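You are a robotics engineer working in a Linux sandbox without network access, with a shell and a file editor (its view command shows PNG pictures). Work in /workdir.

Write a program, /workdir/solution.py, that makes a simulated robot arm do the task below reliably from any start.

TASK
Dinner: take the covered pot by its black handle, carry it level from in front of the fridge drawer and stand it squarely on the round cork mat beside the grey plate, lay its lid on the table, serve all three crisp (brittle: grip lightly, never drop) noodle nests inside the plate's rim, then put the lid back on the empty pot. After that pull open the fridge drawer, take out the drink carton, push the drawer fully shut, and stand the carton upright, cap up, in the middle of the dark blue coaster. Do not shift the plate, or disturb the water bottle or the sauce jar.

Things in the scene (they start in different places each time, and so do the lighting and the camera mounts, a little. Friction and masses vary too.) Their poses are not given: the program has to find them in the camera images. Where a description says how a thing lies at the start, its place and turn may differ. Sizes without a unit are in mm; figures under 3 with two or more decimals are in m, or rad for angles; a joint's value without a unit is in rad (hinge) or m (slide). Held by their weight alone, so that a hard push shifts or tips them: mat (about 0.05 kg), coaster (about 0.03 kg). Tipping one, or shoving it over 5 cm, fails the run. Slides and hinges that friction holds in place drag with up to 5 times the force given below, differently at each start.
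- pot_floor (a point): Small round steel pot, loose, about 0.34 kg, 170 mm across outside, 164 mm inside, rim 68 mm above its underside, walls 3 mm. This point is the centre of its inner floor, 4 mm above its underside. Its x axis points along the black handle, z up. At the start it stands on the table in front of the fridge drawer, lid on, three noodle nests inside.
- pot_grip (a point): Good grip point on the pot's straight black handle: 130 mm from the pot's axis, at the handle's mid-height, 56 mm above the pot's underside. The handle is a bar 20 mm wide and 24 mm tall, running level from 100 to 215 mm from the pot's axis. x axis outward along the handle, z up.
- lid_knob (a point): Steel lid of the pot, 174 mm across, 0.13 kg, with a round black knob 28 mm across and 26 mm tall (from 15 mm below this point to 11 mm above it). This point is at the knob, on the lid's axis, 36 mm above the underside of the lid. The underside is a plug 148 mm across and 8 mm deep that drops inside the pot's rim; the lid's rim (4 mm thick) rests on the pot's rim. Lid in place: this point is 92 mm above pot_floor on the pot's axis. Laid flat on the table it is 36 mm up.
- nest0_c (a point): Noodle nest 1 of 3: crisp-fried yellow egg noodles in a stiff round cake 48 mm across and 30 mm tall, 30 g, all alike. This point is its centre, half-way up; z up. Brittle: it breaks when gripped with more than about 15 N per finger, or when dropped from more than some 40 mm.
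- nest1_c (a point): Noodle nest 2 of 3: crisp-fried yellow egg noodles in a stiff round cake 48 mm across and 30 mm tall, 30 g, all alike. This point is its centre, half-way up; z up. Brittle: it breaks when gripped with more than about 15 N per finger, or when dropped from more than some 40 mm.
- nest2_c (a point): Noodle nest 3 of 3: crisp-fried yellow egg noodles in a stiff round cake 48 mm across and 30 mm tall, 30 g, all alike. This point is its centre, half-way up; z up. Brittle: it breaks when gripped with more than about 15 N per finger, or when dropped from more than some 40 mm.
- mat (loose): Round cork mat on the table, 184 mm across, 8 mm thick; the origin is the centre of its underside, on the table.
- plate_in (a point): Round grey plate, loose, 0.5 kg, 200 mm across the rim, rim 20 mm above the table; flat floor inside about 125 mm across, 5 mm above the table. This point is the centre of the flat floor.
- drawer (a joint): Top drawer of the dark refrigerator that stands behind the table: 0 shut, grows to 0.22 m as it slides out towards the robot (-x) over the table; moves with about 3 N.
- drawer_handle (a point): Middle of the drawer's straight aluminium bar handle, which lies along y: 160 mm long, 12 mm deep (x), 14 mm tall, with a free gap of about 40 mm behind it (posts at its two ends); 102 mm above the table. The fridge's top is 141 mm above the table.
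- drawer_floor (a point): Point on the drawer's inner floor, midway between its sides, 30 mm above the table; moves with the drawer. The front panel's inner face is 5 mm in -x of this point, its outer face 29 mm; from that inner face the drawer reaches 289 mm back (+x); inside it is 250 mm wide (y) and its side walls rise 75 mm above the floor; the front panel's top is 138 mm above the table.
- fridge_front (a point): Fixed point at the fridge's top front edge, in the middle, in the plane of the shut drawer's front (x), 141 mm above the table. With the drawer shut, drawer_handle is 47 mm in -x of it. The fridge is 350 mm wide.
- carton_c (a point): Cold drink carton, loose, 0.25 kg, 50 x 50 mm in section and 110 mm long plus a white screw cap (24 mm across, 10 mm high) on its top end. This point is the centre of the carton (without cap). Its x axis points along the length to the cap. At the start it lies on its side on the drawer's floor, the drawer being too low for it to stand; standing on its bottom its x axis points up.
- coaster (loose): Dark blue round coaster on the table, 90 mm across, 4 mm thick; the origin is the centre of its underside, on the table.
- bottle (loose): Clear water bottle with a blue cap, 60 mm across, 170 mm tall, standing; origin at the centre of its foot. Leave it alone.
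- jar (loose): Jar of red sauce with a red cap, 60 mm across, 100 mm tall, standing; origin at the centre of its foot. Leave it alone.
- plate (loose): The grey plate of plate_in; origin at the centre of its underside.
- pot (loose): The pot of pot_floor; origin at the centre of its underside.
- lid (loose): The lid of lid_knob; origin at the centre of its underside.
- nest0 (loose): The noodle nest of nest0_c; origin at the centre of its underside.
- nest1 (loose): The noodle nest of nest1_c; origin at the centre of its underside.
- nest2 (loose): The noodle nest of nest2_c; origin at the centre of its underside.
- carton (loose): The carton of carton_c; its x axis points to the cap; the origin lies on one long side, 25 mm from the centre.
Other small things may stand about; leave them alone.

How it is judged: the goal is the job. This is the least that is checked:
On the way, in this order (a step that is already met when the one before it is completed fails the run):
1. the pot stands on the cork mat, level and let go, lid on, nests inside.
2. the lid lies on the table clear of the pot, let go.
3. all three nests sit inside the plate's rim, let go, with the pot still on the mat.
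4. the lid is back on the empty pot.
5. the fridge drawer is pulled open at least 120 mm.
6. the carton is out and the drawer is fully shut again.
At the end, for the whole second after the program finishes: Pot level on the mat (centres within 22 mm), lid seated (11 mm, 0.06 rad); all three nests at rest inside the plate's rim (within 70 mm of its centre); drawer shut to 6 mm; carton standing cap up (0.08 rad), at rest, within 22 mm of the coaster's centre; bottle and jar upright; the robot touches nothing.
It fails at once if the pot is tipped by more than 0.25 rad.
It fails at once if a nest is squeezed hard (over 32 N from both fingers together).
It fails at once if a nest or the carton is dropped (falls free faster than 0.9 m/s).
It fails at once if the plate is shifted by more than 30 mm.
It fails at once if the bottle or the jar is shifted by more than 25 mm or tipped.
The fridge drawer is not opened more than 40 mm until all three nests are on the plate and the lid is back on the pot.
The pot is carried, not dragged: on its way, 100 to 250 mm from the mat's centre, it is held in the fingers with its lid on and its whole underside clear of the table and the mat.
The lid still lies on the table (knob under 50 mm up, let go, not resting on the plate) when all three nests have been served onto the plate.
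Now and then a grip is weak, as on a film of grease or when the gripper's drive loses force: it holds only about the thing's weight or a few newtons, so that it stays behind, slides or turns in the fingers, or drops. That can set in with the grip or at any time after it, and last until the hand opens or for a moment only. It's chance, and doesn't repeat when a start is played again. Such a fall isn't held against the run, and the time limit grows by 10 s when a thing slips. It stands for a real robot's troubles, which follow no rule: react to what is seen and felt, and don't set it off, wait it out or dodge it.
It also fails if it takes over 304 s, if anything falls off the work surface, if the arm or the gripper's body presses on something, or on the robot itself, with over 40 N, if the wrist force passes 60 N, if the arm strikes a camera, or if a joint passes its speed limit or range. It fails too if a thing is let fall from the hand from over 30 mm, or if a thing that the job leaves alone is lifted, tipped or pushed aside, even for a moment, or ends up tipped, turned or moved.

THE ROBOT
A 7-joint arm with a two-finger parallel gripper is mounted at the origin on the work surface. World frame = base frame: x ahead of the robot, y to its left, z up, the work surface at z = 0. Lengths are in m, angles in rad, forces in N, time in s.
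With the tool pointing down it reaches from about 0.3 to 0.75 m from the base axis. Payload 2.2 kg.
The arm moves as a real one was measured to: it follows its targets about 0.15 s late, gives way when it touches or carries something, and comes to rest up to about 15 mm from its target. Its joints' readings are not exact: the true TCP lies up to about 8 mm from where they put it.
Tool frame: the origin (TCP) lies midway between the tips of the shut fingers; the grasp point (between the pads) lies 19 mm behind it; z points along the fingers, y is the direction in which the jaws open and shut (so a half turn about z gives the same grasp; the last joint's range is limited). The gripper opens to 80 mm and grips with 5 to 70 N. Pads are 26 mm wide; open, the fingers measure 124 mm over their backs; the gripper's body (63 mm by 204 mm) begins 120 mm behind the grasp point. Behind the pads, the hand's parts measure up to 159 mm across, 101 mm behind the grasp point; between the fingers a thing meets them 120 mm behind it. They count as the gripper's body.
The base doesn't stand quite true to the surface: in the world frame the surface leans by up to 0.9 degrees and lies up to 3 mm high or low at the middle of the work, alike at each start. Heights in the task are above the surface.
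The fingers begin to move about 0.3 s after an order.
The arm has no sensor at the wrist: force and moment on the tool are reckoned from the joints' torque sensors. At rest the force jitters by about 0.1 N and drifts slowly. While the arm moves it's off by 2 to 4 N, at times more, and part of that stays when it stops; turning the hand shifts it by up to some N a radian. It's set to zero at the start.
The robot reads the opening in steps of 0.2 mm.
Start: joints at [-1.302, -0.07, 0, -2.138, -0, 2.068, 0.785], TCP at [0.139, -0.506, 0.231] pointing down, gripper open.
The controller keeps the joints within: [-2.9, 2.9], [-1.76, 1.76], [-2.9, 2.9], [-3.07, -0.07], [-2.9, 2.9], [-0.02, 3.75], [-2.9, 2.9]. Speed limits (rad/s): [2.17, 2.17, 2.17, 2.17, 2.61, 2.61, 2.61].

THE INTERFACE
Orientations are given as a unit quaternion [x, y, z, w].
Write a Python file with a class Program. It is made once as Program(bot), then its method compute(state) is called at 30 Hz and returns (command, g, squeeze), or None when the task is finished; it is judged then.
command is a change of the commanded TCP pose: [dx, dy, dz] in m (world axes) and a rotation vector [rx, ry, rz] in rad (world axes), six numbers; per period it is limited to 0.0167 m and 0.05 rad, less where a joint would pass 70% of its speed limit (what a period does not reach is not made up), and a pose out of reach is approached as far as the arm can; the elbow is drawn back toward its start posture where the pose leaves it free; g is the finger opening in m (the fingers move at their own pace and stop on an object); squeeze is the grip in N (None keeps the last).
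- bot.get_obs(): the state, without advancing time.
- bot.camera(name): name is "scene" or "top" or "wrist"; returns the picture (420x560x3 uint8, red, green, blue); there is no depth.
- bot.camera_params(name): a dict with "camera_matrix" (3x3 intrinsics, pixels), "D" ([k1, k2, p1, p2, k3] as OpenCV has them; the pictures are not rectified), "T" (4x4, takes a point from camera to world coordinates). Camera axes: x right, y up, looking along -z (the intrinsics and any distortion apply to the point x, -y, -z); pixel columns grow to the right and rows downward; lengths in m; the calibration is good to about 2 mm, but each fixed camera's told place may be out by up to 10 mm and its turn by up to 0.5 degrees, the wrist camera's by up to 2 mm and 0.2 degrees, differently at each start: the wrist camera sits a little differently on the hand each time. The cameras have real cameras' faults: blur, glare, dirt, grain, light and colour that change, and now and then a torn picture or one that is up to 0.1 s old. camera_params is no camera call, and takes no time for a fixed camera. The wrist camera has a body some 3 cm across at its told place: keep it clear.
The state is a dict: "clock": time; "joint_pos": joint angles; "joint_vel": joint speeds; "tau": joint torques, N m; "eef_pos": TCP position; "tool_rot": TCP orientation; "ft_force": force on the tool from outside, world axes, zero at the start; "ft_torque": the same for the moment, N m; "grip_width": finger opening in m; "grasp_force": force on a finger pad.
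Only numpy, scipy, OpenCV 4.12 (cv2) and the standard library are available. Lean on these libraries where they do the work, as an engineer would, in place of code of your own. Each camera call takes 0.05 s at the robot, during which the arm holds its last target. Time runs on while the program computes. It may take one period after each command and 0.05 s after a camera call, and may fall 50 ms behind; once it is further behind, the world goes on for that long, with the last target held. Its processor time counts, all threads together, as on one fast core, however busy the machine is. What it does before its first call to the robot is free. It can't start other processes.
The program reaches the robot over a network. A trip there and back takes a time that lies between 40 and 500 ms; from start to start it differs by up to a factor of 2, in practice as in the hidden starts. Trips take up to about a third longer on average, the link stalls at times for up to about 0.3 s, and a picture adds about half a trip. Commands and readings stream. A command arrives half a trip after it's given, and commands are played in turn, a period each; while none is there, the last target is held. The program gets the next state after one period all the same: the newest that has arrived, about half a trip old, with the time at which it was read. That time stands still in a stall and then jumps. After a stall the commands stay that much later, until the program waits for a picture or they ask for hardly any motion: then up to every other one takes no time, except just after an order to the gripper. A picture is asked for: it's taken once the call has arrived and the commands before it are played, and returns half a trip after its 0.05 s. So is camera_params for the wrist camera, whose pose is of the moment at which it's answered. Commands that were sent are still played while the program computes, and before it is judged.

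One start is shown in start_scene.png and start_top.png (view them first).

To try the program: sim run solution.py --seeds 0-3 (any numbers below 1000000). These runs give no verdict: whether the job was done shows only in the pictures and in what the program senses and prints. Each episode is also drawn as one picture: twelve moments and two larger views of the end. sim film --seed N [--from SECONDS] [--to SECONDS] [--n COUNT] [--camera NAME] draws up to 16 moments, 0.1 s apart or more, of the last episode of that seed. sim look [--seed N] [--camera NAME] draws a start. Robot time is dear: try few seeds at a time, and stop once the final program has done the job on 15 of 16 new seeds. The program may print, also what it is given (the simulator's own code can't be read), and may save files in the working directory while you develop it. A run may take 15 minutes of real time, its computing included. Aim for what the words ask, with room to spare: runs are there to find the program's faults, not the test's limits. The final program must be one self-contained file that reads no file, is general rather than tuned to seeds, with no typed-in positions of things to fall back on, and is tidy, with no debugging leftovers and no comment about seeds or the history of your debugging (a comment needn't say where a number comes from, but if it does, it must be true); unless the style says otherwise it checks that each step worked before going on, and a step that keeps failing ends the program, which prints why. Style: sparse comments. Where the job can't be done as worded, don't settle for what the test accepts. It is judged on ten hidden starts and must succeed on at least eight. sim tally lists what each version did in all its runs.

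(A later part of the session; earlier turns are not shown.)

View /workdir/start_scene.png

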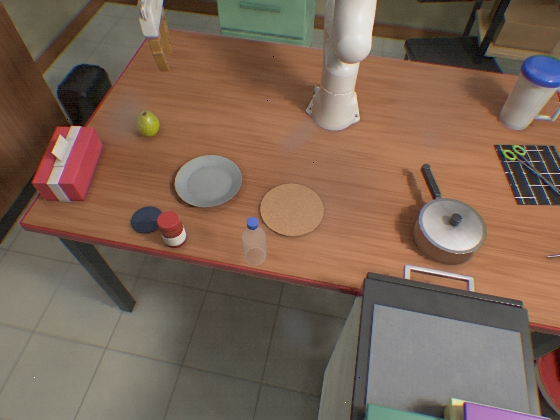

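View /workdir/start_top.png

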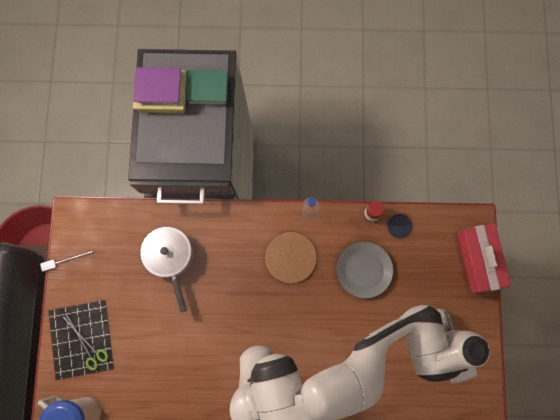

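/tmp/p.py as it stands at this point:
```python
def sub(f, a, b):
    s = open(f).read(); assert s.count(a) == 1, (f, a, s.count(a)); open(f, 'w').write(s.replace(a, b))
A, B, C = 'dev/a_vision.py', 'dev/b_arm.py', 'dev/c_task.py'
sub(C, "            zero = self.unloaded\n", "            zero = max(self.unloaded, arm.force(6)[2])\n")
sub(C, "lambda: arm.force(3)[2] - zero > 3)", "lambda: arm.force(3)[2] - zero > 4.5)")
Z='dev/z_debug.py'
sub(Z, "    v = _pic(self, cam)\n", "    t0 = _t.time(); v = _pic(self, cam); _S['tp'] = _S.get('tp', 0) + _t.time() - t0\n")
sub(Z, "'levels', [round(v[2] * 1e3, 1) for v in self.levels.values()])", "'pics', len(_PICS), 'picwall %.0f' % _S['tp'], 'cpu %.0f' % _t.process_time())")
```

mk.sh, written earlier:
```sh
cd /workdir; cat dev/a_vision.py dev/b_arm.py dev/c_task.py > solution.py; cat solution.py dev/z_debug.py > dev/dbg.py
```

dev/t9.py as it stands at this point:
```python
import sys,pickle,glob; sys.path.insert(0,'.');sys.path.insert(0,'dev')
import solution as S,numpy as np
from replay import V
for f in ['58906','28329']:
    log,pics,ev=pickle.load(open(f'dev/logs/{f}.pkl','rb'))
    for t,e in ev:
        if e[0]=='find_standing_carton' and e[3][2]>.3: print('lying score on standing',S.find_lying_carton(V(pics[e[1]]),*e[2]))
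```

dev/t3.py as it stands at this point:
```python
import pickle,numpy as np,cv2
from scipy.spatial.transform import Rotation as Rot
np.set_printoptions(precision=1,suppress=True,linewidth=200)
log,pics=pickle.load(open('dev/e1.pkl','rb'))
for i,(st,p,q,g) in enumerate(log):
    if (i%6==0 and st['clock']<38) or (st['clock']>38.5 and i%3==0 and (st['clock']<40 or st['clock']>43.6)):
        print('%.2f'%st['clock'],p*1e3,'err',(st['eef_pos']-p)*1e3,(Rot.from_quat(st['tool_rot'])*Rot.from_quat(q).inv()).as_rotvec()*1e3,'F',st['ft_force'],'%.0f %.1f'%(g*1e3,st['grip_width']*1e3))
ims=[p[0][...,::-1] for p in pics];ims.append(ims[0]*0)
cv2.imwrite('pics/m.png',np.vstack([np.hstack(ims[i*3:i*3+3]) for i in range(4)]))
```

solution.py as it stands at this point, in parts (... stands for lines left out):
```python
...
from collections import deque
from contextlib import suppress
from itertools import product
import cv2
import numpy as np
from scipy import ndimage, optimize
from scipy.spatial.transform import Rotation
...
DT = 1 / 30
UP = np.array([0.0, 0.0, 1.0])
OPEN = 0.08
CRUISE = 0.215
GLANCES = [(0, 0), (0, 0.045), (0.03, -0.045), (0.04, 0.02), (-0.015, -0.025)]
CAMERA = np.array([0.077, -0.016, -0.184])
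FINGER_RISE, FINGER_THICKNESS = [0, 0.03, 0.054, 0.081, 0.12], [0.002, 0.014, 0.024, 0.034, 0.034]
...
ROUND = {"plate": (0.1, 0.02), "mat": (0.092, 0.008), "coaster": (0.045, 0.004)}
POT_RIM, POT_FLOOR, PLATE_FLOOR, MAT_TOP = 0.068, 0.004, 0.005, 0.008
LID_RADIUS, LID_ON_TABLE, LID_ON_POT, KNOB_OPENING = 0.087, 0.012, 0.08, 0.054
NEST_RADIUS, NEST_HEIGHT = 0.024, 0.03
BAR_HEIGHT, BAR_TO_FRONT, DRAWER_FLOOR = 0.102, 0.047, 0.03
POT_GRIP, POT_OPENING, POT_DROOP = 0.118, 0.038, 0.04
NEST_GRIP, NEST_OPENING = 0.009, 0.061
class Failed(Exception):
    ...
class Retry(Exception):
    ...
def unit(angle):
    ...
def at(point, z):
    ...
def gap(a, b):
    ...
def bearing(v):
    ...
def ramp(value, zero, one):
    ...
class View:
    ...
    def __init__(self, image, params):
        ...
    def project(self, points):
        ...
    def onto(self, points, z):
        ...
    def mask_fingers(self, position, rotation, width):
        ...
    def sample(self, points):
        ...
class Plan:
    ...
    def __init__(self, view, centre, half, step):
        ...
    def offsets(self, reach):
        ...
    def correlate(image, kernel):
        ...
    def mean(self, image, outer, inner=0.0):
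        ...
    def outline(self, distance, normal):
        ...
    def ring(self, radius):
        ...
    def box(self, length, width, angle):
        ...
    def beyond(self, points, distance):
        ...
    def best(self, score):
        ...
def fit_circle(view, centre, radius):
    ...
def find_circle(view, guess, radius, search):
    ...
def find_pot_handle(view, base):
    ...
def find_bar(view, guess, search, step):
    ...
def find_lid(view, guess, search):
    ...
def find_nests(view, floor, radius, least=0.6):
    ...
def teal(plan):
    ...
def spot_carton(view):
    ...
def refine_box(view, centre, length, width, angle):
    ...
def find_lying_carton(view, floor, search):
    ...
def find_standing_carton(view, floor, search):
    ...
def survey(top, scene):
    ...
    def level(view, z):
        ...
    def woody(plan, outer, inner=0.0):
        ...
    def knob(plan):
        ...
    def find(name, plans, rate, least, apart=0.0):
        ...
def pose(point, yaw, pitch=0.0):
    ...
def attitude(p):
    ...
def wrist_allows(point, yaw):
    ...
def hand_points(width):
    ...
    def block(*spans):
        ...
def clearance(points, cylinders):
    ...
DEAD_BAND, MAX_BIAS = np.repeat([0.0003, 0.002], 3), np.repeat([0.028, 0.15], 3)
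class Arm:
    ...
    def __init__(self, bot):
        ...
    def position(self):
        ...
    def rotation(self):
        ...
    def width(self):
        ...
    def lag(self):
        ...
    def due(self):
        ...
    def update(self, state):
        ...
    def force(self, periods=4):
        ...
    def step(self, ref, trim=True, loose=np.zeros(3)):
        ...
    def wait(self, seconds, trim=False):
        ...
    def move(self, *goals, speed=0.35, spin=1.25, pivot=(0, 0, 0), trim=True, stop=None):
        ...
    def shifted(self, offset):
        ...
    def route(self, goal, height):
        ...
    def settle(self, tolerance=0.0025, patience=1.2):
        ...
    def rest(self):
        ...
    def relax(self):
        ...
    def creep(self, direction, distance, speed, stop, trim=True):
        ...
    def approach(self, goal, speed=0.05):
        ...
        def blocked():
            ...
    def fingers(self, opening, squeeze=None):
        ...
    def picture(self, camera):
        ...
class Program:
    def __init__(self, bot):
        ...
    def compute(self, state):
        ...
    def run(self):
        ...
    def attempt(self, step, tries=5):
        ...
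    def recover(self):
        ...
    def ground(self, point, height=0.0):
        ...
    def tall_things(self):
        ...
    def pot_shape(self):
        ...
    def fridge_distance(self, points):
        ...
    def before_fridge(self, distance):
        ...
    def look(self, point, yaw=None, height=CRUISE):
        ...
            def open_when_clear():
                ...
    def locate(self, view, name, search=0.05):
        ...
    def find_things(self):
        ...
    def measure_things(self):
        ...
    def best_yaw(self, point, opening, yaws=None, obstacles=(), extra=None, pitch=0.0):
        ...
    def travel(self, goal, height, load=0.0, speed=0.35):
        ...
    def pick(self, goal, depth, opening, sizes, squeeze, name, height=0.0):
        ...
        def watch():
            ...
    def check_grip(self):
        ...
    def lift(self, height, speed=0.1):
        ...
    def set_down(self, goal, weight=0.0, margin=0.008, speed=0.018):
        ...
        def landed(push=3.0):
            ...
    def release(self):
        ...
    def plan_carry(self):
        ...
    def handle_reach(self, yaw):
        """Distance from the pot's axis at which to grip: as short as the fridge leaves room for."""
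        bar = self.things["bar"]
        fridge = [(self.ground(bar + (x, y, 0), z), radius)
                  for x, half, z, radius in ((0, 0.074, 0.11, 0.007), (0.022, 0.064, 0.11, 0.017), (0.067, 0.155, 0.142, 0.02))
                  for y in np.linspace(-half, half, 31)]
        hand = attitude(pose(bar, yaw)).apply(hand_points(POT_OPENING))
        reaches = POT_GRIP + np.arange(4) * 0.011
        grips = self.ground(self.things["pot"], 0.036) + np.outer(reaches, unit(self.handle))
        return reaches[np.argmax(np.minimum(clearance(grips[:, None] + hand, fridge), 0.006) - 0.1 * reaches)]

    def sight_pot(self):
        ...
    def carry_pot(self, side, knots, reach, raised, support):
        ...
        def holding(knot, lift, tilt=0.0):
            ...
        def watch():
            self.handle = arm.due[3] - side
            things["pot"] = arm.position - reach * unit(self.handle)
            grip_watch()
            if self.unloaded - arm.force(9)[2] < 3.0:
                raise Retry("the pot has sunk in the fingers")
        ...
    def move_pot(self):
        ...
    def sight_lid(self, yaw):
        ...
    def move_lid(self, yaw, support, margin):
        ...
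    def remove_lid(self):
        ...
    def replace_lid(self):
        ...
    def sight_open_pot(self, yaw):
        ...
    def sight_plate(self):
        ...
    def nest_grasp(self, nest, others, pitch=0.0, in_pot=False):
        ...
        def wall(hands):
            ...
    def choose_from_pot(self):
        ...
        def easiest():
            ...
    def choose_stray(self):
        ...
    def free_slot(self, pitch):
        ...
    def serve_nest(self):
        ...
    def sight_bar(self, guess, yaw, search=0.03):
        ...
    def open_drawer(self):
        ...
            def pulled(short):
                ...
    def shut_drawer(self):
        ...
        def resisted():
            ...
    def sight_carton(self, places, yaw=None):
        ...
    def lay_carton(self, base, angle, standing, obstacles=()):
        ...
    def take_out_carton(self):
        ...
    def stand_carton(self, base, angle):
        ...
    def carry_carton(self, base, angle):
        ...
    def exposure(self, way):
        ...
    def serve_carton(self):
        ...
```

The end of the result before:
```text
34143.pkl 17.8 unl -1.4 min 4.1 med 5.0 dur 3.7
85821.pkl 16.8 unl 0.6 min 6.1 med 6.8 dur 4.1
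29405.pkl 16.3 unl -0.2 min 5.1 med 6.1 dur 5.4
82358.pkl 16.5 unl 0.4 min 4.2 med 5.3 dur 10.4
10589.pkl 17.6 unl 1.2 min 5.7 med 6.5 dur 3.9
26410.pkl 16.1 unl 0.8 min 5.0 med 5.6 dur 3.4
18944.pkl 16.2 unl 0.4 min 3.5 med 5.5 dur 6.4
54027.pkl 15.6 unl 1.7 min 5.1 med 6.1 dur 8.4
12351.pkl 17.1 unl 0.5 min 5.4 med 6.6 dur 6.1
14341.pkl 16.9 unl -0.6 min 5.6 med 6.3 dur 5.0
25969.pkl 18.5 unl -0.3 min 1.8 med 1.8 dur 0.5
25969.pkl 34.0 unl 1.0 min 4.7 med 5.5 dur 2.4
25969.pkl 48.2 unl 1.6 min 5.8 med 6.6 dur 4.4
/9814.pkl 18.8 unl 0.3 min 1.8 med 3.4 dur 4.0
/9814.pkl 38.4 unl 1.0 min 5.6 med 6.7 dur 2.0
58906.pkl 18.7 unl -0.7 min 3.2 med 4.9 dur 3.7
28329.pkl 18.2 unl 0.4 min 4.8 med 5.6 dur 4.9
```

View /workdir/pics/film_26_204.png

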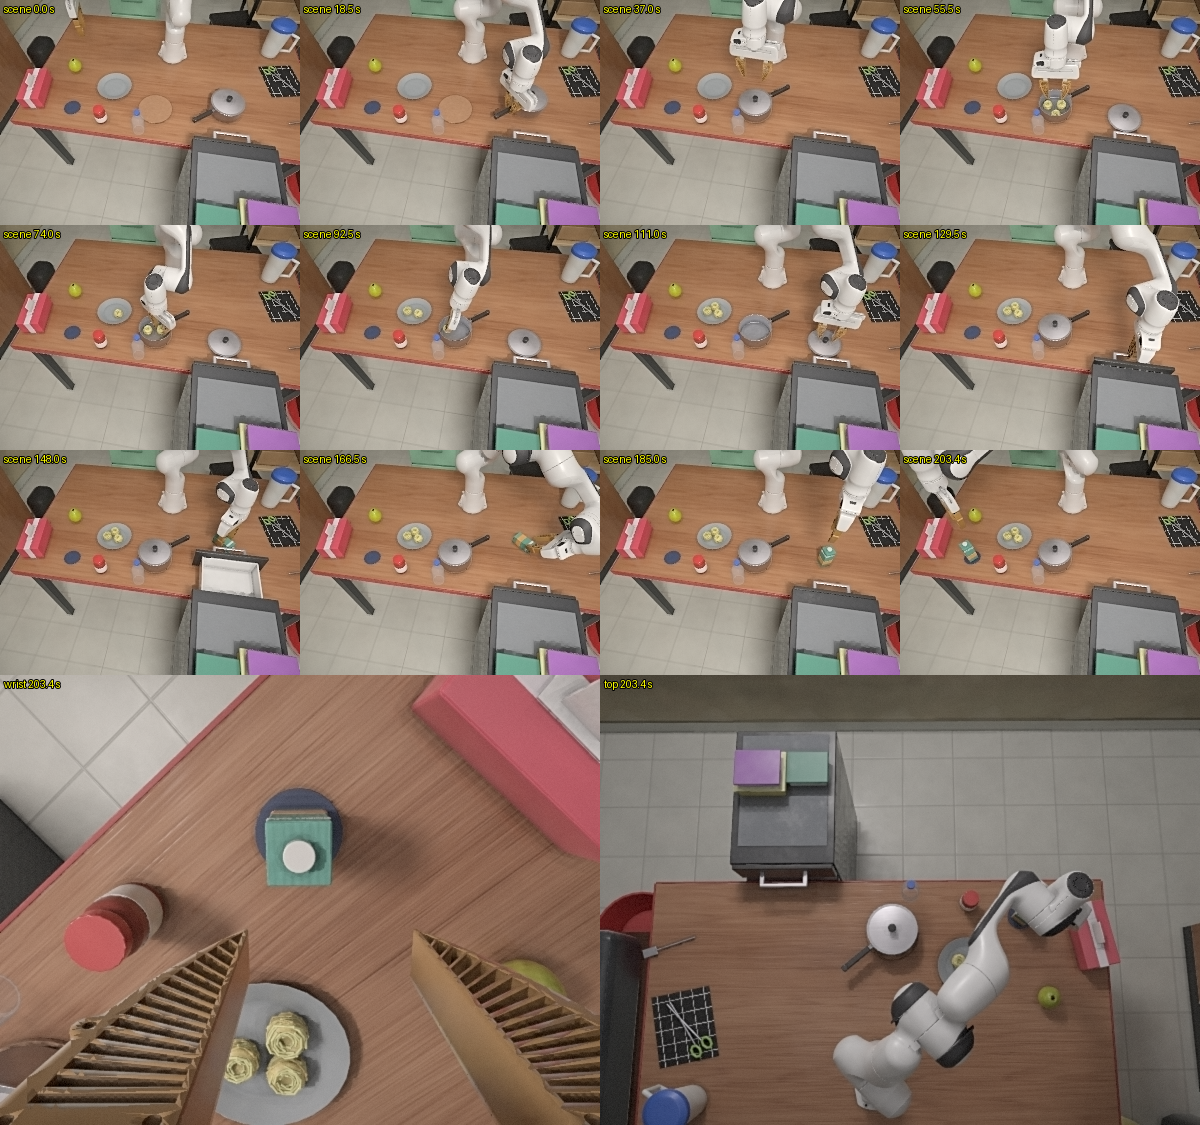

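```bash
cd /workdir && cat > dev/clr.py <<'EOF'
import sys,pickle; sys.path.insert(0,'.')
from solution import *
np.set_printoptions(precision=4,suppress=True,linewidth=200)
for tag in sys.argv[1:]:
    log,pics,ev=pickle.load(open(f'dev/logs/{tag}.pkl','rb'))
    tv=View(pics[0][2],pics[0][4]); t=survey(tv,View(pics[1][2],pics[1][4]))
    fc=[(tt,e) for tt,e in ev if e[0]=='find_circle']
    meas={n:e[3][0] for n,(tt,e) in zip(('coaster','plate','mat'),fc)}
    sh=np.median([at(meas[n]-t[n],0) for n in meas],0)
    print(tag,'shift',sh,'bottle',t['bottle']+sh,'jar',t['jar']+sh)
    print(' plate',[ (round(tt),(1e3*(e[3][0]-meas['plate'])[:2]).round(1)) for tt,e in fc if e[2][1]==0.1])
    for p in pics:
        if p[0]!='wrist': continue
        v=View(p[2],p[4]); v.valid=p[3].astype(np.float32); g=at(t['bottle']+sh,.171)
        pl=Plan(v,g,.04,.0008)
        if pl.seen.mean()>.8:
            c,s=pl.best(pl.ring(.015)*ramp(pl.mean(pl.warm,.011),.2,-.8)); print('   cap %.0f'%p[1],((c-g)*1e3).round(1)[:2],round(s,2))
    P=object.__new__(Program); P.things={k:v+sh for k,v in t.items()};P.levels={}
    for name,cyl in (('bottle',P.tall_things()[:2]),('jar',P.tall_things()[2:])):
        c=np.array([clearance(np.array(l[0]['eef_pos'])+Rotation.from_quat(l[0]['tool_rot']).apply(hand_points(l[0]['grip_width'])),cyl) for l in log[::3]])
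        tt=np.array([l[0]['clock'] for l in log[::3]])
        m=(c==ndimage.minimum_filter1d(c,31))&(c<.03)
        print(' ',name,[(round(a,1),round(b*1e3)) for a,b in zip(tt[m].tolist(),c[m].tolist())])
EOF
python3 dev/clr.py 26410 12351 14341 82358
```

```text
26410 shift [ 0.0079 -0.0124  0.    ] bottle [ 0.5779 -0.1064  0.17  ] jar [ 0.5779 -0.2534  0.1   ]
 plate [(7, array([0., 0.])), (57, array([-0.1, -0.3])), (72, array([ 0.3, -0.2])), (90, array([0.8, 1.4]))]
  bottle [(63.5, 24), (80.3, 29)]
  jar []
12351 shift [-0.0019 -0.0009  0.    ] bottle [ 0.5771 -0.1249  0.17  ] jar [ 0.5771 -0.3559  0.1   ]
 plate [(7, array([0., 0.])), (63, array([-0.4, -0.7])), (79, array([-0.7, -1. ])), (103, array([-0.6, -2.1]))]
  bottle [(69.9, 25)]
  jar []
14341 shift [ 0.0099 -0.0227  0.    ] bottle [ 0.5799 -0.1917  0.17  ] jar [ 0.5919 -0.3537  0.1   ]
 plate [(7, array([0., 0.])), (65, array([ 0.2, -0.2])), (82, array([ 0.3, -0.5])), (101, array([1.1, 0.8]))]
  bottle []
  jar []
82358 shift [-0.0021  0.0028  0.    ] bottle [ 0.5799 -0.1212  0.17  ] jar [ 0.5469 -0.3222  0.1   ]
 plate [(7, array([0., 0.])), (68, array([-0.2, -0.3])), (85, array([-0.1, -1.4])), (102, array([-0.4, -1.8]))]
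  bottle [(92.0, 27)]
  jar []
```

```bash
cd /workdir && sed -i 's/if self.unloaded - arm.force(9)\[2\] < 3.0:/if self.unloaded - arm.force(9)[2] < 2.7:/' dev/c_task.py && sh dev/mk.sh && awk 'length>120{print FILENAME":"FNR": "$0}' dev/[abc]_*.py; python3 - <<'EOF'
import ast,re,collections
s=open('/workdir/solution.py').read(); t=ast.parse(s)
w=collections.Counter(re.findall(r'[A-Za-z_]\w*',s))
print([k for k,v in w.items() if v==1 and any((isinstance(n,ast.Name) and n.id==k and isinstance(n.ctx,ast.Store)) or (isinstance(n,ast.FunctionDef) and n.name==k) or (isinstance(n,ast.alias) and n.name==k) or (isinstance(n,ast.arg) and n.arg==k) for n in ast.walk(t))])
for f in ast.walk(t):
    if isinstance(f,ast.FunctionDef):
        loads={n.id for n in ast.walk(f) if isinstance(n,ast.Name) and isinstance(n.ctx,ast.Load)}
        st={n.id for n in ast.walk(f) if isinstance(n,ast.Name) and isinstance(n.ctx,ast.Store)}|{a.arg for a in f.args.args}
        u=st-loads-{'_','self'}
        if u: print(f.name,u)
EOF
grep -n '#' solution.py; sed -n '/def nest_grasp/,/# ---- the drawer/p' solution.py
```

```text
dev/c_task.py:281:                   for x, half, z, radius in ((0, 0.074, 0.11, 0.007), (0.022, 0.064, 0.11, 0.017), (0.067, 0.155, 0.142, 0.02))
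dev/c_task.py:387:         yield from self.travel(goal + np.r_[0.028 * UP, 0, 0], self.ground(self.things["pot"], 0.128)[2], LID_RADIUS, 0.27)
['numpy', 'compute']
21:# Radius and height of each round thing's upper edge.
60:# ---------------------------------------------------------------- vision
72:        # cv2.projectPoints is too slow for whole grids, as it also computes a Jacobian.
229:    # Overexposure bleaches the yellow.
328:# ---------------------------------------------------------------- geometry of the hand
329:# A pose is [x, y, z, yaw, pitch]: yaw is the bearing of the camera's side of the hand,
330:# and a positive pitch points the fingers towards that side.
371:# ---------------------------------------------------------------- motion
553:# ---------------------------------------------------------------- the job
619:    # ---- what is known about the scene
696:    # ---- picking and placing
773:        # The force reading is off by some newtons in quick motion, and is zeroed again before the slow part.
784:    # ---- the pot
899:            # So long a lever will not hold all the way: only get clear of the fridge, then grip again.
911:    # ---- the lid
962:    # ---- the nests
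1076:    # ---- the drawer
1134:    # ---- the carton
    def nest_grasp(self, nest, others, pitch=0.0, in_pot=False):
        """The best pose of the hand round a nest at this place, and its merit."""
        pot = self.ground(self.things["pot"], MAT_TOP + POT_RIM)

        def wall(hands):
            room = np.where(hands[..., 2] < pot[2] + 0.006, 0.082 - gap(hands, pot), 1).min(-1)
            return np.minimum(room, 0.008) + 5 * np.minimum(room - 0.003, 0) - 0.008 * abs(pitch)
        obstacles = [(n + NEST_HEIGHT * UP, NEST_RADIUS) for n in others if n is not nest]
        obstacles += [] if in_pot else self.pot_shape()
        point = nest + (NEST_GRIP + 0.008 * abs(pitch)) * UP
        yaw, merit = self.best_yaw(point, NEST_OPENING, None, obstacles, wall if in_pot else None, pitch)
        return pose(point, yaw, pitch), merit

    def choose_from_pot(self):
        """The grasp of the nest with most room; the hand may lean away from the pot's wall."""
        def easiest():
            plans = [self.nest_grasp(n, self.nests_in_pot, pitch, True)
                     for n in self.nests_in_pot for pitch in (-0.27, -0.14, 0.0, 0.14, 0.27)]
            return max(plans, key=lambda p: p[1])[0]

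        yaw = easiest()[3] if self.nests_in_pot else self.lid_yaw
        for _ in range(2):
            if not (yield from self.sight_open_pot(yaw)):
                return None
            grasp = easiest()
            yaw = grasp[3]
            if abs(yaw - self.arm.ref[3]) < 0.7:
                break
        return grasp

    def choose_stray(self):
        """The grasp of a nest that has ended up on the plate's slope or on the table."""
        things = self.things
        strays = yield from self.sight_plate()
        if len(self.nests_on_plate) == 3:
            return None
        if strays:
            return self.nest_grasp(strays[0] + 0.005 * UP, self.nests_on_plate)[0]
        middle = (things["pot"] + things["plate"]) / 2
        for place in (things.get("nest", middle), middle - (0.12, 0, 0), middle + (0.12, 0, 0)):
            view = yield from self.look(self.ground(place), height=0.3)
            for nest in find_nests(view, self.ground(place), 0.2, 0.78):
                if min(gap(nest, things["pot"]), gap(nest, things["plate"])) > 0.105:
                    view = yield from self.look(nest, self.nest_grasp(nest, [])[0][3])
                    for close in find_nests(view, self.ground(nest), 0.03, 0.45):
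                        return self.nest_grasp(close, [])[0]
        raise Retry("a nest is missing")

    def free_slot(self, pitch):
        """The hand's pose at the next of three evenly spread places on the plate's floor."""
        plate, served = self.ground(self.things["plate"], PLATE_FLOOR), self.nests_on_plate
        layouts = []
        for angle in np.radians(np.arange(0, 120, 10)):
            for radius in (0.034, 0.042):
                slots = plate + radius * unit(angle + np.arange(3) * 2 * np.pi / 3)
                room = np.min([gap(slots, n) for n in served] + [np.full(3, 0.058)], 0)
                keep = np.argsort(-room)[:3 - len(served)]
                tall = clearance(slots[keep], self.tall_things())
                layouts.append((room[keep].min() - 0.3 * radius + 0.01 * tall, slots[keep]))
        plans = [self.nest_grasp(slot, served, pitch) for slot in max(layouts, key=lambda o: o[0])[1]]
        return max(plans, key=lambda p: p[1])[0]

    def serve_nest(self):
        lost, self.lost = self.lost, None
        if lost is not None and gap(lost, self.things["pot"]) > 0.06:
            self.things["nest"] = lost
            yield from self.sight_plate()
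            if len(self.nests_on_plate) == 3:
                return
        grasp = yield from self.choose_from_pot()
        if grasp is None:
            grasp = yield from self.choose_stray()
        if grasp is None:
            return
        clear = self.ground(self.things["pot"], MAT_TOP + POT_RIM + 0.036)[2]
        yield from self.pick(grasp, 0.032, NEST_OPENING, (0.026, 0.056), 8, "nest", 0.15)
        self.nests_in_pot = [n for n in self.nests_in_pot if gap(n, grasp) > NEST_RADIUS]
        yield from self.lift(0.03, 0.08)
        goal = self.free_slot(grasp[4])
        yield from self.travel(goal + np.r_[0.04 * UP, 0, 0], clear, NEST_RADIUS, 0.25)
        yield from self.arm.settle(0.004, 0.5)
        yield from self.set_down(goal, margin=0.006, speed=0.014)
        yield from self.release()
        yield from self.lift(0.03, 0.08)
        before = len(self.nests_on_plate)
        yield from self.sight_plate()
        if len(self.nests_on_plate) <= before:
            raise Retry("the nest is not on the plate")

    # ---- the drawer
```

```bash
cd /workdir && cat > /tmp/p.py <<'EOF'
def sub(f, a, b):
    s = open(f).read(); assert s.count(a) == 1, (f, a, s.count(a)); open(f, 'w').write(s.replace(a, b))
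C = 'dev/c_task.py'
sub(C, '''        fridge = [(self.ground(bar + (x, y, 0), z), radius)
                  for x, half, z, radius in ((0, 0.074, 0.11, 0.007), (0.022, 0.064, 0.11, 0.017), (0.067, 0.155, 0.142, 0.02))
                  for y in np.linspace(-half, half, 31)]
''', '''        rows = ((0, 0.074, 0.11, 0.007), (0.022, 0.064, 0.11, 0.017), (0.067, 0.155, 0.142, 0.02))
        fridge = [(self.ground(bar + (x, y, 0), z), radius)
                  for x, half, z, radius in rows for y in np.linspace(-half, half, 31)]
''')
sub(C, '''        yield from self.travel(goal + np.r_[0.028 * UP, 0, 0], self.ground(self.things["pot"], 0.128)[2], LID_RADIUS, 0.27)
''', '''        clear = self.ground(self.things["pot"], 0.128)[2]
        yield from self.travel(goal + np.r_[0.028 * UP, 0, 0], clear, LID_RADIUS, 0.27)
''')
sub(C, "        # The force reading is off by some newtons in quick motion, and is zeroed again before the slow part.\n",
       "        # Quick motion upsets the force reading by some newtons, so only a firm push stops the first part.\n")
EOF
python3 /tmp/p.py && sh dev/mk.sh && python3 -c "import solution" && md5sum solution.py && time sim run solution.py --seeds 300-307
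```

```text
15372a13654f4ef9d57e224646ffb899  solution.py
seed 300: ran (196.94 s, 3.42 s of it while the program computed)
  peaks (forces smoothed over 0.04 s; joint_speed as a share of its limit): {'wrist_N': 31.45, 'joint_speed': 0.56}
  printed:
    Dinner is served.
seed 301: ran (195.59 s, 3.82 s of it while the program computed)
  peaks (forces smoothed over 0.04 s; joint_speed as a share of its limit): {'wrist_N': 29.25, 'joint_speed': 0.56}
  printed:
    Dinner is served.
seed 302: ran (190.95 s, 3.29 s of it while the program computed)
  peaks (forces smoothed over 0.04 s; joint_speed as a share of its limit): {'wrist_N': 29.66, 'joint_speed': 0.59}
  printed:
    Dinner is served.
seed 303: ran (204.18 s, 3.12 s of it while the program computed)
  peaks (forces smoothed over 0.04 s; joint_speed as a share of its limit): {'wrist_N': 28.07, 'joint_speed': 0.55}
  printed:
    serve_nest: the nest slipped out
    Dinner is served.
seed 304: ran (192.86 s, 3.05 s of it while the program computed)
  peaks (forces smoothed over 0.04 s; joint_speed as a share of its limit): {'wrist_N': 30.3, 'joint_speed': 0.54}
  printed:
    replace_lid: the pot is not empty
    Dinner is served.
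seed 305: ran (206.52 s, 3.28 s of it while the program computed)
  peaks (forces smoothed over 0.04 s; joint_speed as a share of its limit): {'wrist_N': 30.41, 'joint_speed': 0.54}
  printed:
    move_pot: the pot is not where it should be
    move_pot: the pot is not where it should be
    replace_lid: the grip is weak
    Dinner is served.
seed 306: ran (221.52 s, 3.87 s of it while the program computed)
  peaks (forces smoothed over 0.04 s; joint_speed as a share of its limit): {'wrist_N': 30.49, 'joint_speed': 0.52}
  printed:
    serve_carton: the grip is weak
    serve_carton: the grip is weak
    Dinner is served.
seed 307: ran (189.93 s, 3.67 s of it while the program computed)
  peaks (forces smoothed over 0.04 s; joint_speed as a share of its limit): {'wrist_N': 28.55, 'joint_speed': 0.54}
  printed:
    Dinner is served.
seed 300 drawn, picture: /workdir/pics/film_34_300.png
seed 301 drawn, picture: /workdir/pics/film_34_301.png
seed 302 drawn, picture: /workdir/pics/film_34_302.png
seed 303 drawn, picture: /workdir/pics/film_34_303.png
seed 304 drawn, picture: /workdir/pics/film_34_304.png
seed 305 drawn, picture: /workdir/pics/film_34_305.png
seed 306 drawn, picture: /workdir/pics/film_34_306.png
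seed 307 drawn, picture: /workdir/pics/film_34_307.png
8 run

real	21m11.732s
user	0m0.062s
sys	0m0.021s
```

```bash
cd /workdir && sim tally | tail -2; cat > dev/ends.py <<'EOF'
import sys,cv2,glob,numpy as np
rows=[]
for s in sys.argv[1:]:
    f=max(glob.glob(f'pics/film_*_{s}.png'),key=lambda p:int(p.split('_')[1])); im=cv2.imread(f)
    r=np.hstack([cv2.resize(im[450:675,900:],(600,450)),im[675:]]); cv2.putText(r,s,(10,60),0,1.3,(0,255,255),3); rows.append(r)
cv2.imwrite('pics/m.png',np.vstack(rows))
EOF
python3 dev/ends.py 300 301 302 303; cp pics/m.png pics/m1.png; python3 dev/ends.py 304 305 306 307
```

View /workdir/pics/m1.png

View /workdir/pics/m.png

```text
version 13, dev/dbg.py: 4 runs, on seeds 201-204; peak wrist force 31 N, highest fall 0 mm, largest shift of a thing to be left alone 1 mm
version 14, solution.py as it stands: 8 runs, on seeds 300-307; peak wrist force 31 N, highest fall 0 mm, largest shift of a thing to be left alone 0 mm
```

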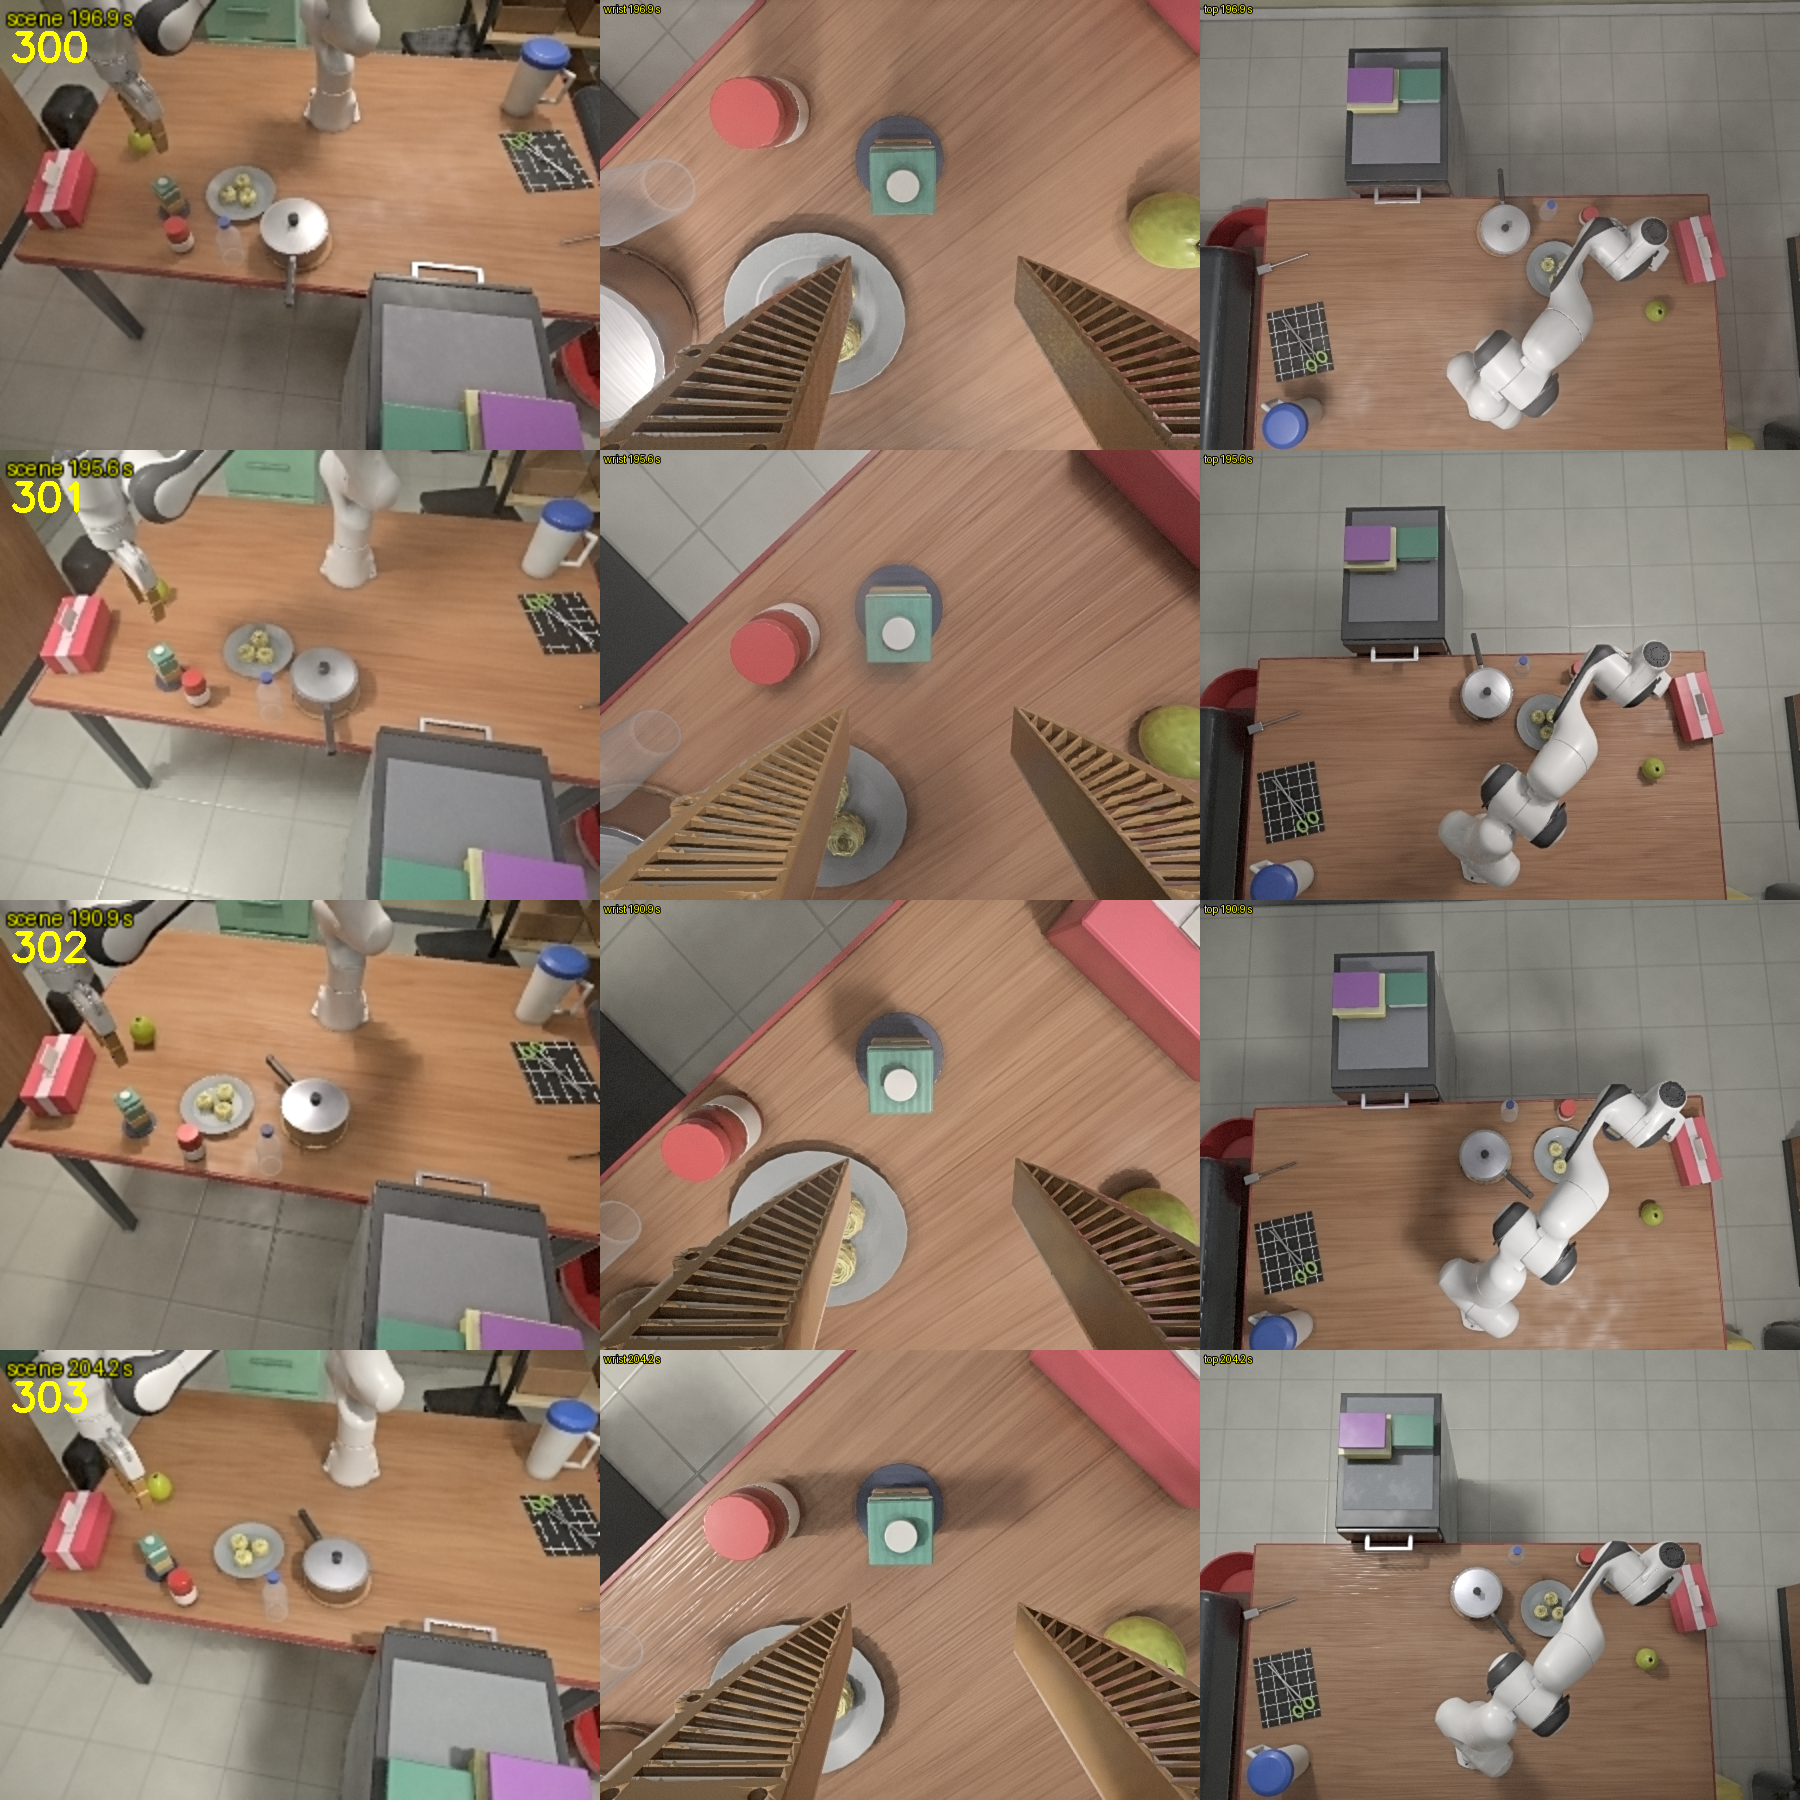

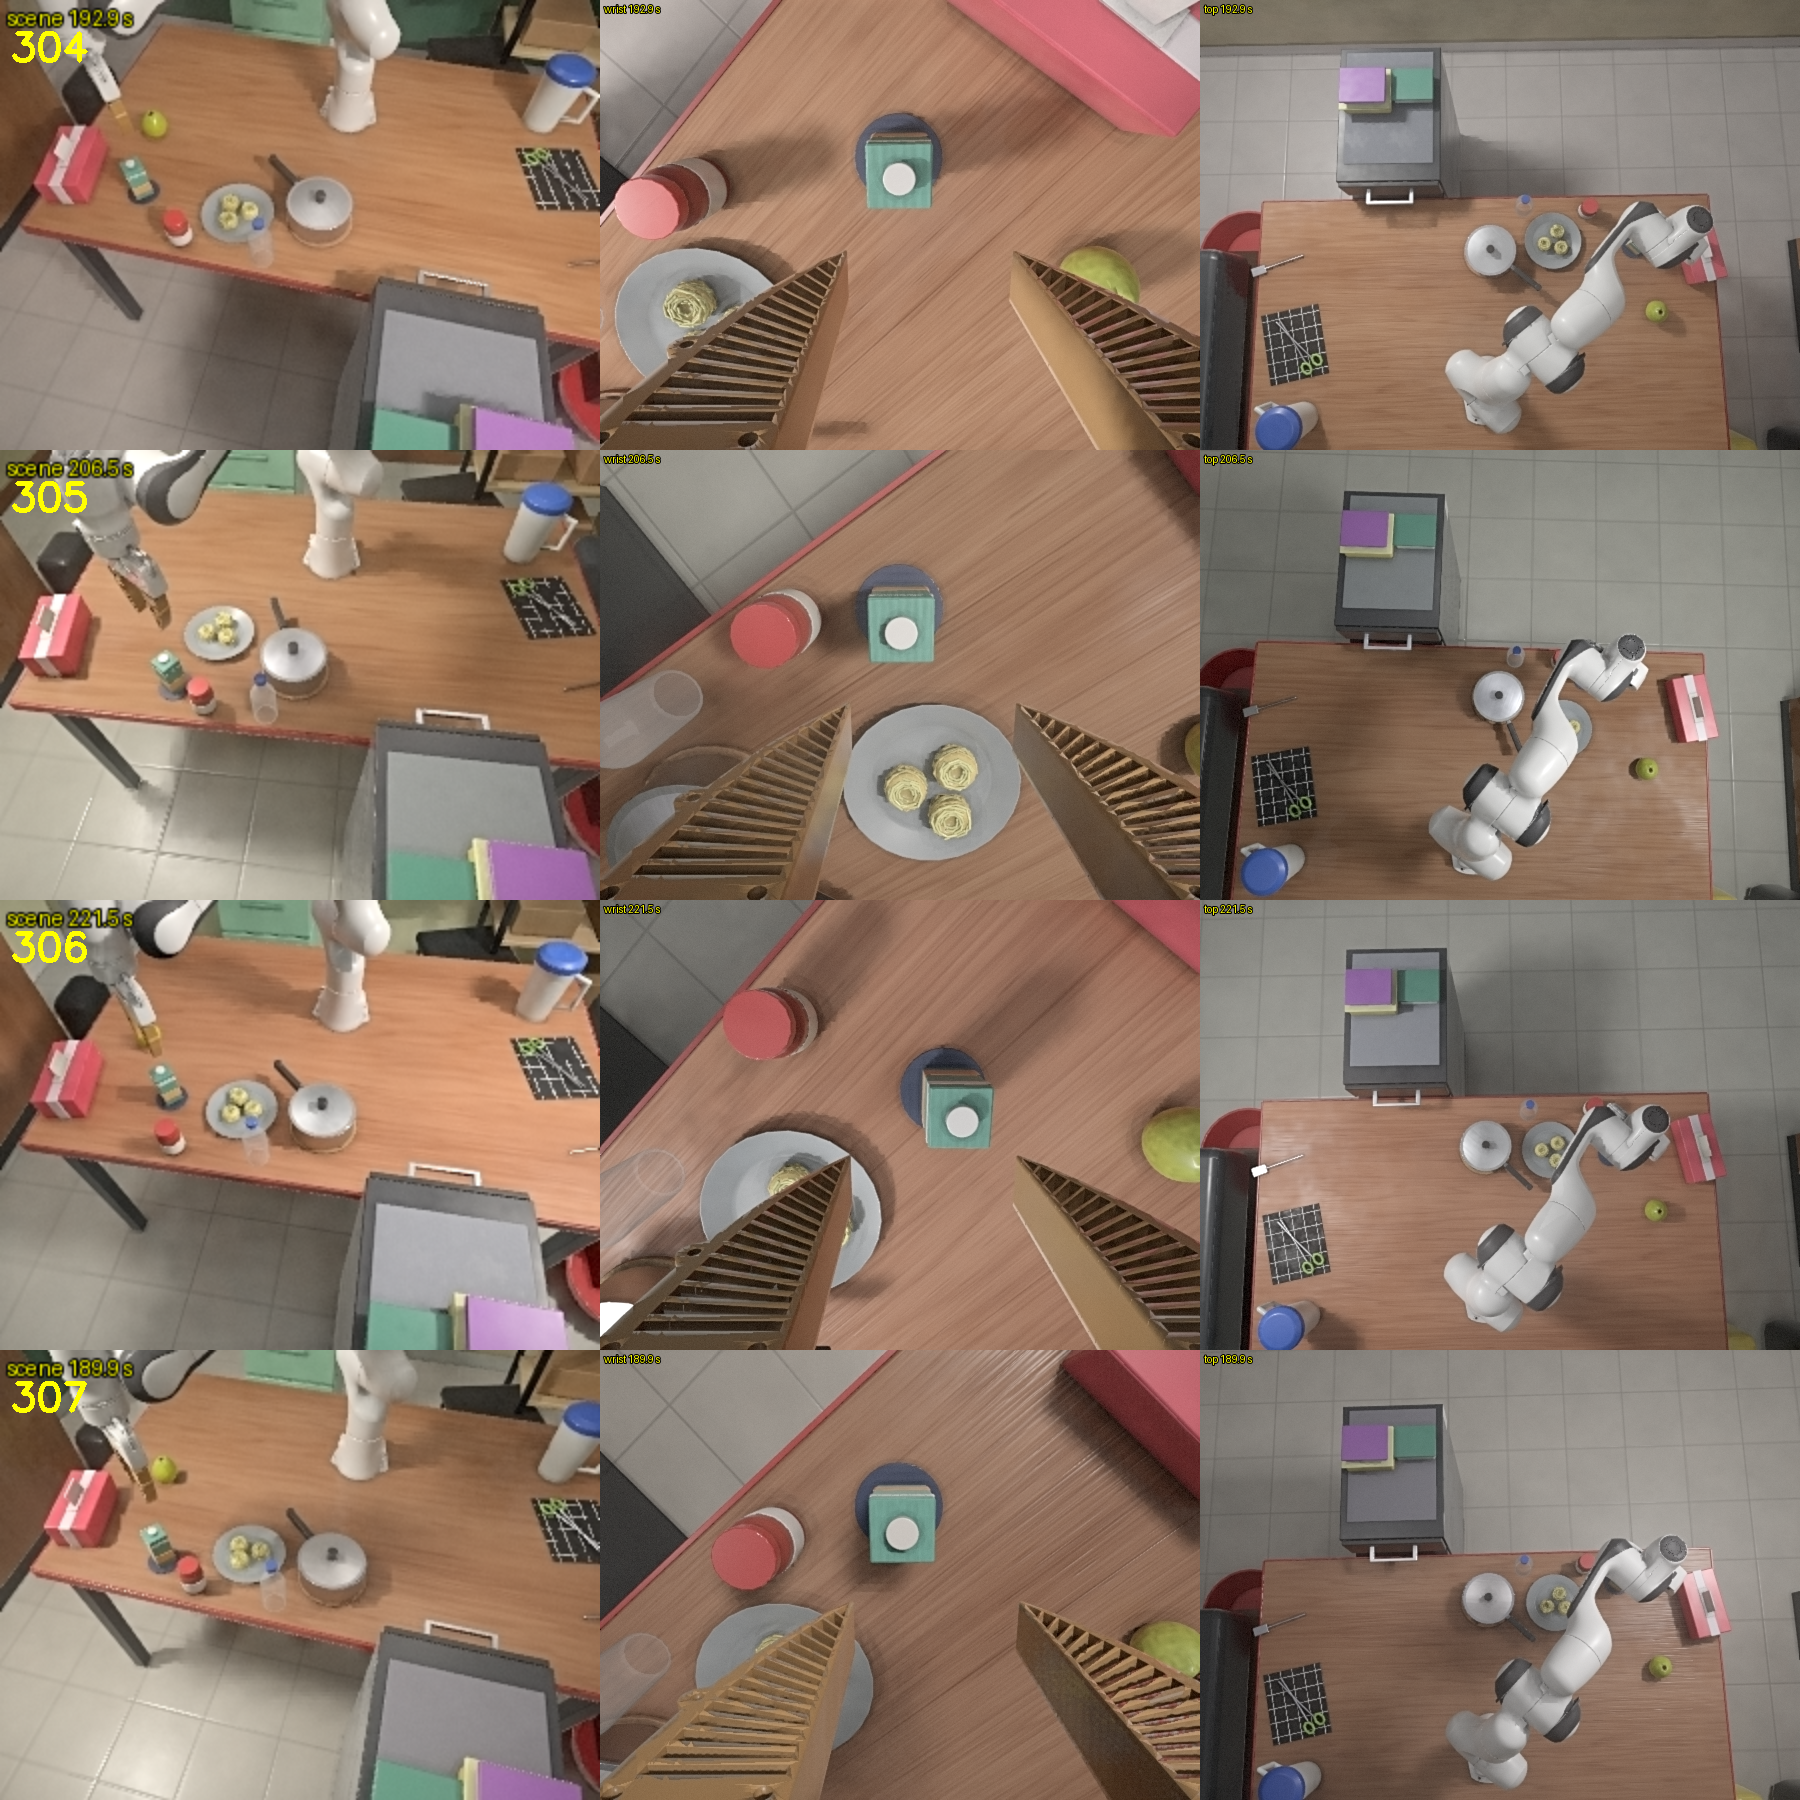

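```bash
cd /workdir && for p in "S1 move_pot" "S2 replace_lid"; do set -- $p; (cat dev/dbg.py; cat <<EOF
_pk3 = Program.pick
def _stop(self, *a, **k):
    if _S['step'] == '$2': raise Failed('cut short')
    yield from _pk3(self, *a, **k)
Program.pick = _stop
EOF
) > dev/f$1.py; done
(sim run dev/fS1.py --seeds 305 > /tmp/a.txt 2>&1 & sim run dev/fS2.py --seeds 304 > /tmp/b.txt 2>&1; wait); cat /tmp/a.txt /tmp/b.txt; cat dev/pics.py dev/replay.py
```

```text
seed 305: ran (18.12 s, 0.46 s of it while the program computed)
  peaks (forces smoothed over 0.04 s; joint_speed as a share of its limit): {'wrist_N': 1.83, 'joint_speed': 0.48}
  printed:
    0.0 >> find_things
    0.0 >> measure_things
    0.0 tag 60158
    8.7 >> move_pot
    12.2 move_pot: the pot is not where it should be
    14.1 move_pot: the pot is not where it should be
    15.7 Stopped: cut short
    16.8 end; trip 0.043 wall 59 pics 8 picwall 22 cpu 6
seed 305 drawn, picture: /workdir/pics/film_35_305.png
1 run
seed 304: ran (99.65 s, 1.13 s of it while the program computed)
  peaks (forces smoothed over 0.04 s; joint_speed as a share of its limit): {'wrist_N': 10.09, 'joint_speed': 0.44}
  printed:
    0.0 >> find_things
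    0.0 >> measure_things
    0.0 tag 42405
    8.9 >> move_pot
    16.0   pick pot's handle [0.422 0.145 0.039 1.396 0.   ] err [-2.3 -0.6 -0.5] w 17.6 f 70.0
    23.5   down dz 0.5 dxy [ 1.4 -0.3]
    28.2 >> remove_lid
    31.8   pick lid's knob [ 0.435 -0.016  0.093  0.     0.   ] err [ 0.3  0.2 -1.4] w 23.4 f 40.0
    37.2   down dz 2.5 dxy [ 1.7 -1.4]
    41.2 >> serve_nest
    47.7   pick nest [ 0.472 -0.024  0.023 -0.1    0.14 ] err [-0.6 -0.4 -1.4] w 46.2 f 8.0
    53.0   down dz 0.9 dxy [ 1.3 -0.1]
    56.6 >> serve_nest
    63.6   pick nest [ 0.42   0.019  0.023 -1.1   -0.14 ] err [-0.4  0.3 -0.2] w 46.2 f 8.0
    70.0   down dz -0.9 dxy [0.1 1.6]
    73.6 >> serve_nest
    80.5   pick nest [ 0.408 -0.045  0.023  0.7   -0.14 ] err [-0.5  0.3 -0.1] w 46.1 f 8.0
    86.5   down dz 0.1 dxy [2.2 0.6]
    90.4 >> replace_lid
    92.9 replace_lid: the pot is not empty
    97.2 Stopped: cut short
    98.3 end; trip 0.041 wall 274 pics 18 picwall 44 cpu 15
seed 304 drawn, picture: /workdir/pics/film_36_304.png
1 run
import sys,pickle,cv2,numpy as np
log,pics,ev=pickle.load(open(f'dev/logs/{sys.argv[1]}.pkl','rb'))
a,b=(float(sys.argv[2]),float(sys.argv[3])) if len(sys.argv)>3 else (0,999)
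ims=[]
for cam,t,im,valid,p,step in pics:
    if a<=t<=b:
        im=im[...,::-1].copy(); cv2.drawContours(im,cv2.findContours(1-valid,0,1)[0],-1,(0,255,0)); cv2.putText(im,'%.1f %s'%(t,step),(5,20),0,.6,(255,0,255),2); ims.append(im)
n=3 if len(ims)<=12 else 4
while len(ims)%n: ims.append(ims[0]*0)
m=np.vstack([np.hstack(ims[i:i+n]) for i in range(0,len(ims),n)])
if n==4: m=cv2.resize(m,None,fx=.8,fy=.8,interpolation=cv2.INTER_AREA)
cv2.imwrite('pics/m.png',m)
import sys,pickle,time,glob; sys.path.insert(0,'.')
import solution as S, numpy as np
np.set_printoptions(precision=4,suppress=True,linewidth=220,legacy='1.25')
S.DEBUG=True
def V(p):
    v=S.View(p[2],p[4]); v.valid=p[3].astype(np.float32); return v
if __name__=='__main__':
  for f in [f'dev/logs/{t}.pkl' for t in sys.argv[2:]] or sorted(glob.glob('dev/logs/*')):
    log,pics,ev=pickle.load(open(f,'rb'))
    for t,e in ev:
        if e[0]==sys.argv[1]:
            t0=time.process_time(); r=getattr(S,e[0])(V(pics[e[1]]),*e[2])
            print(f[9:-4],'%.1f'%t,str(r).replace('array',''),'| was',str(e[3]).replace('array',''),'%.2fs'%(time.process_time()-t0))
```

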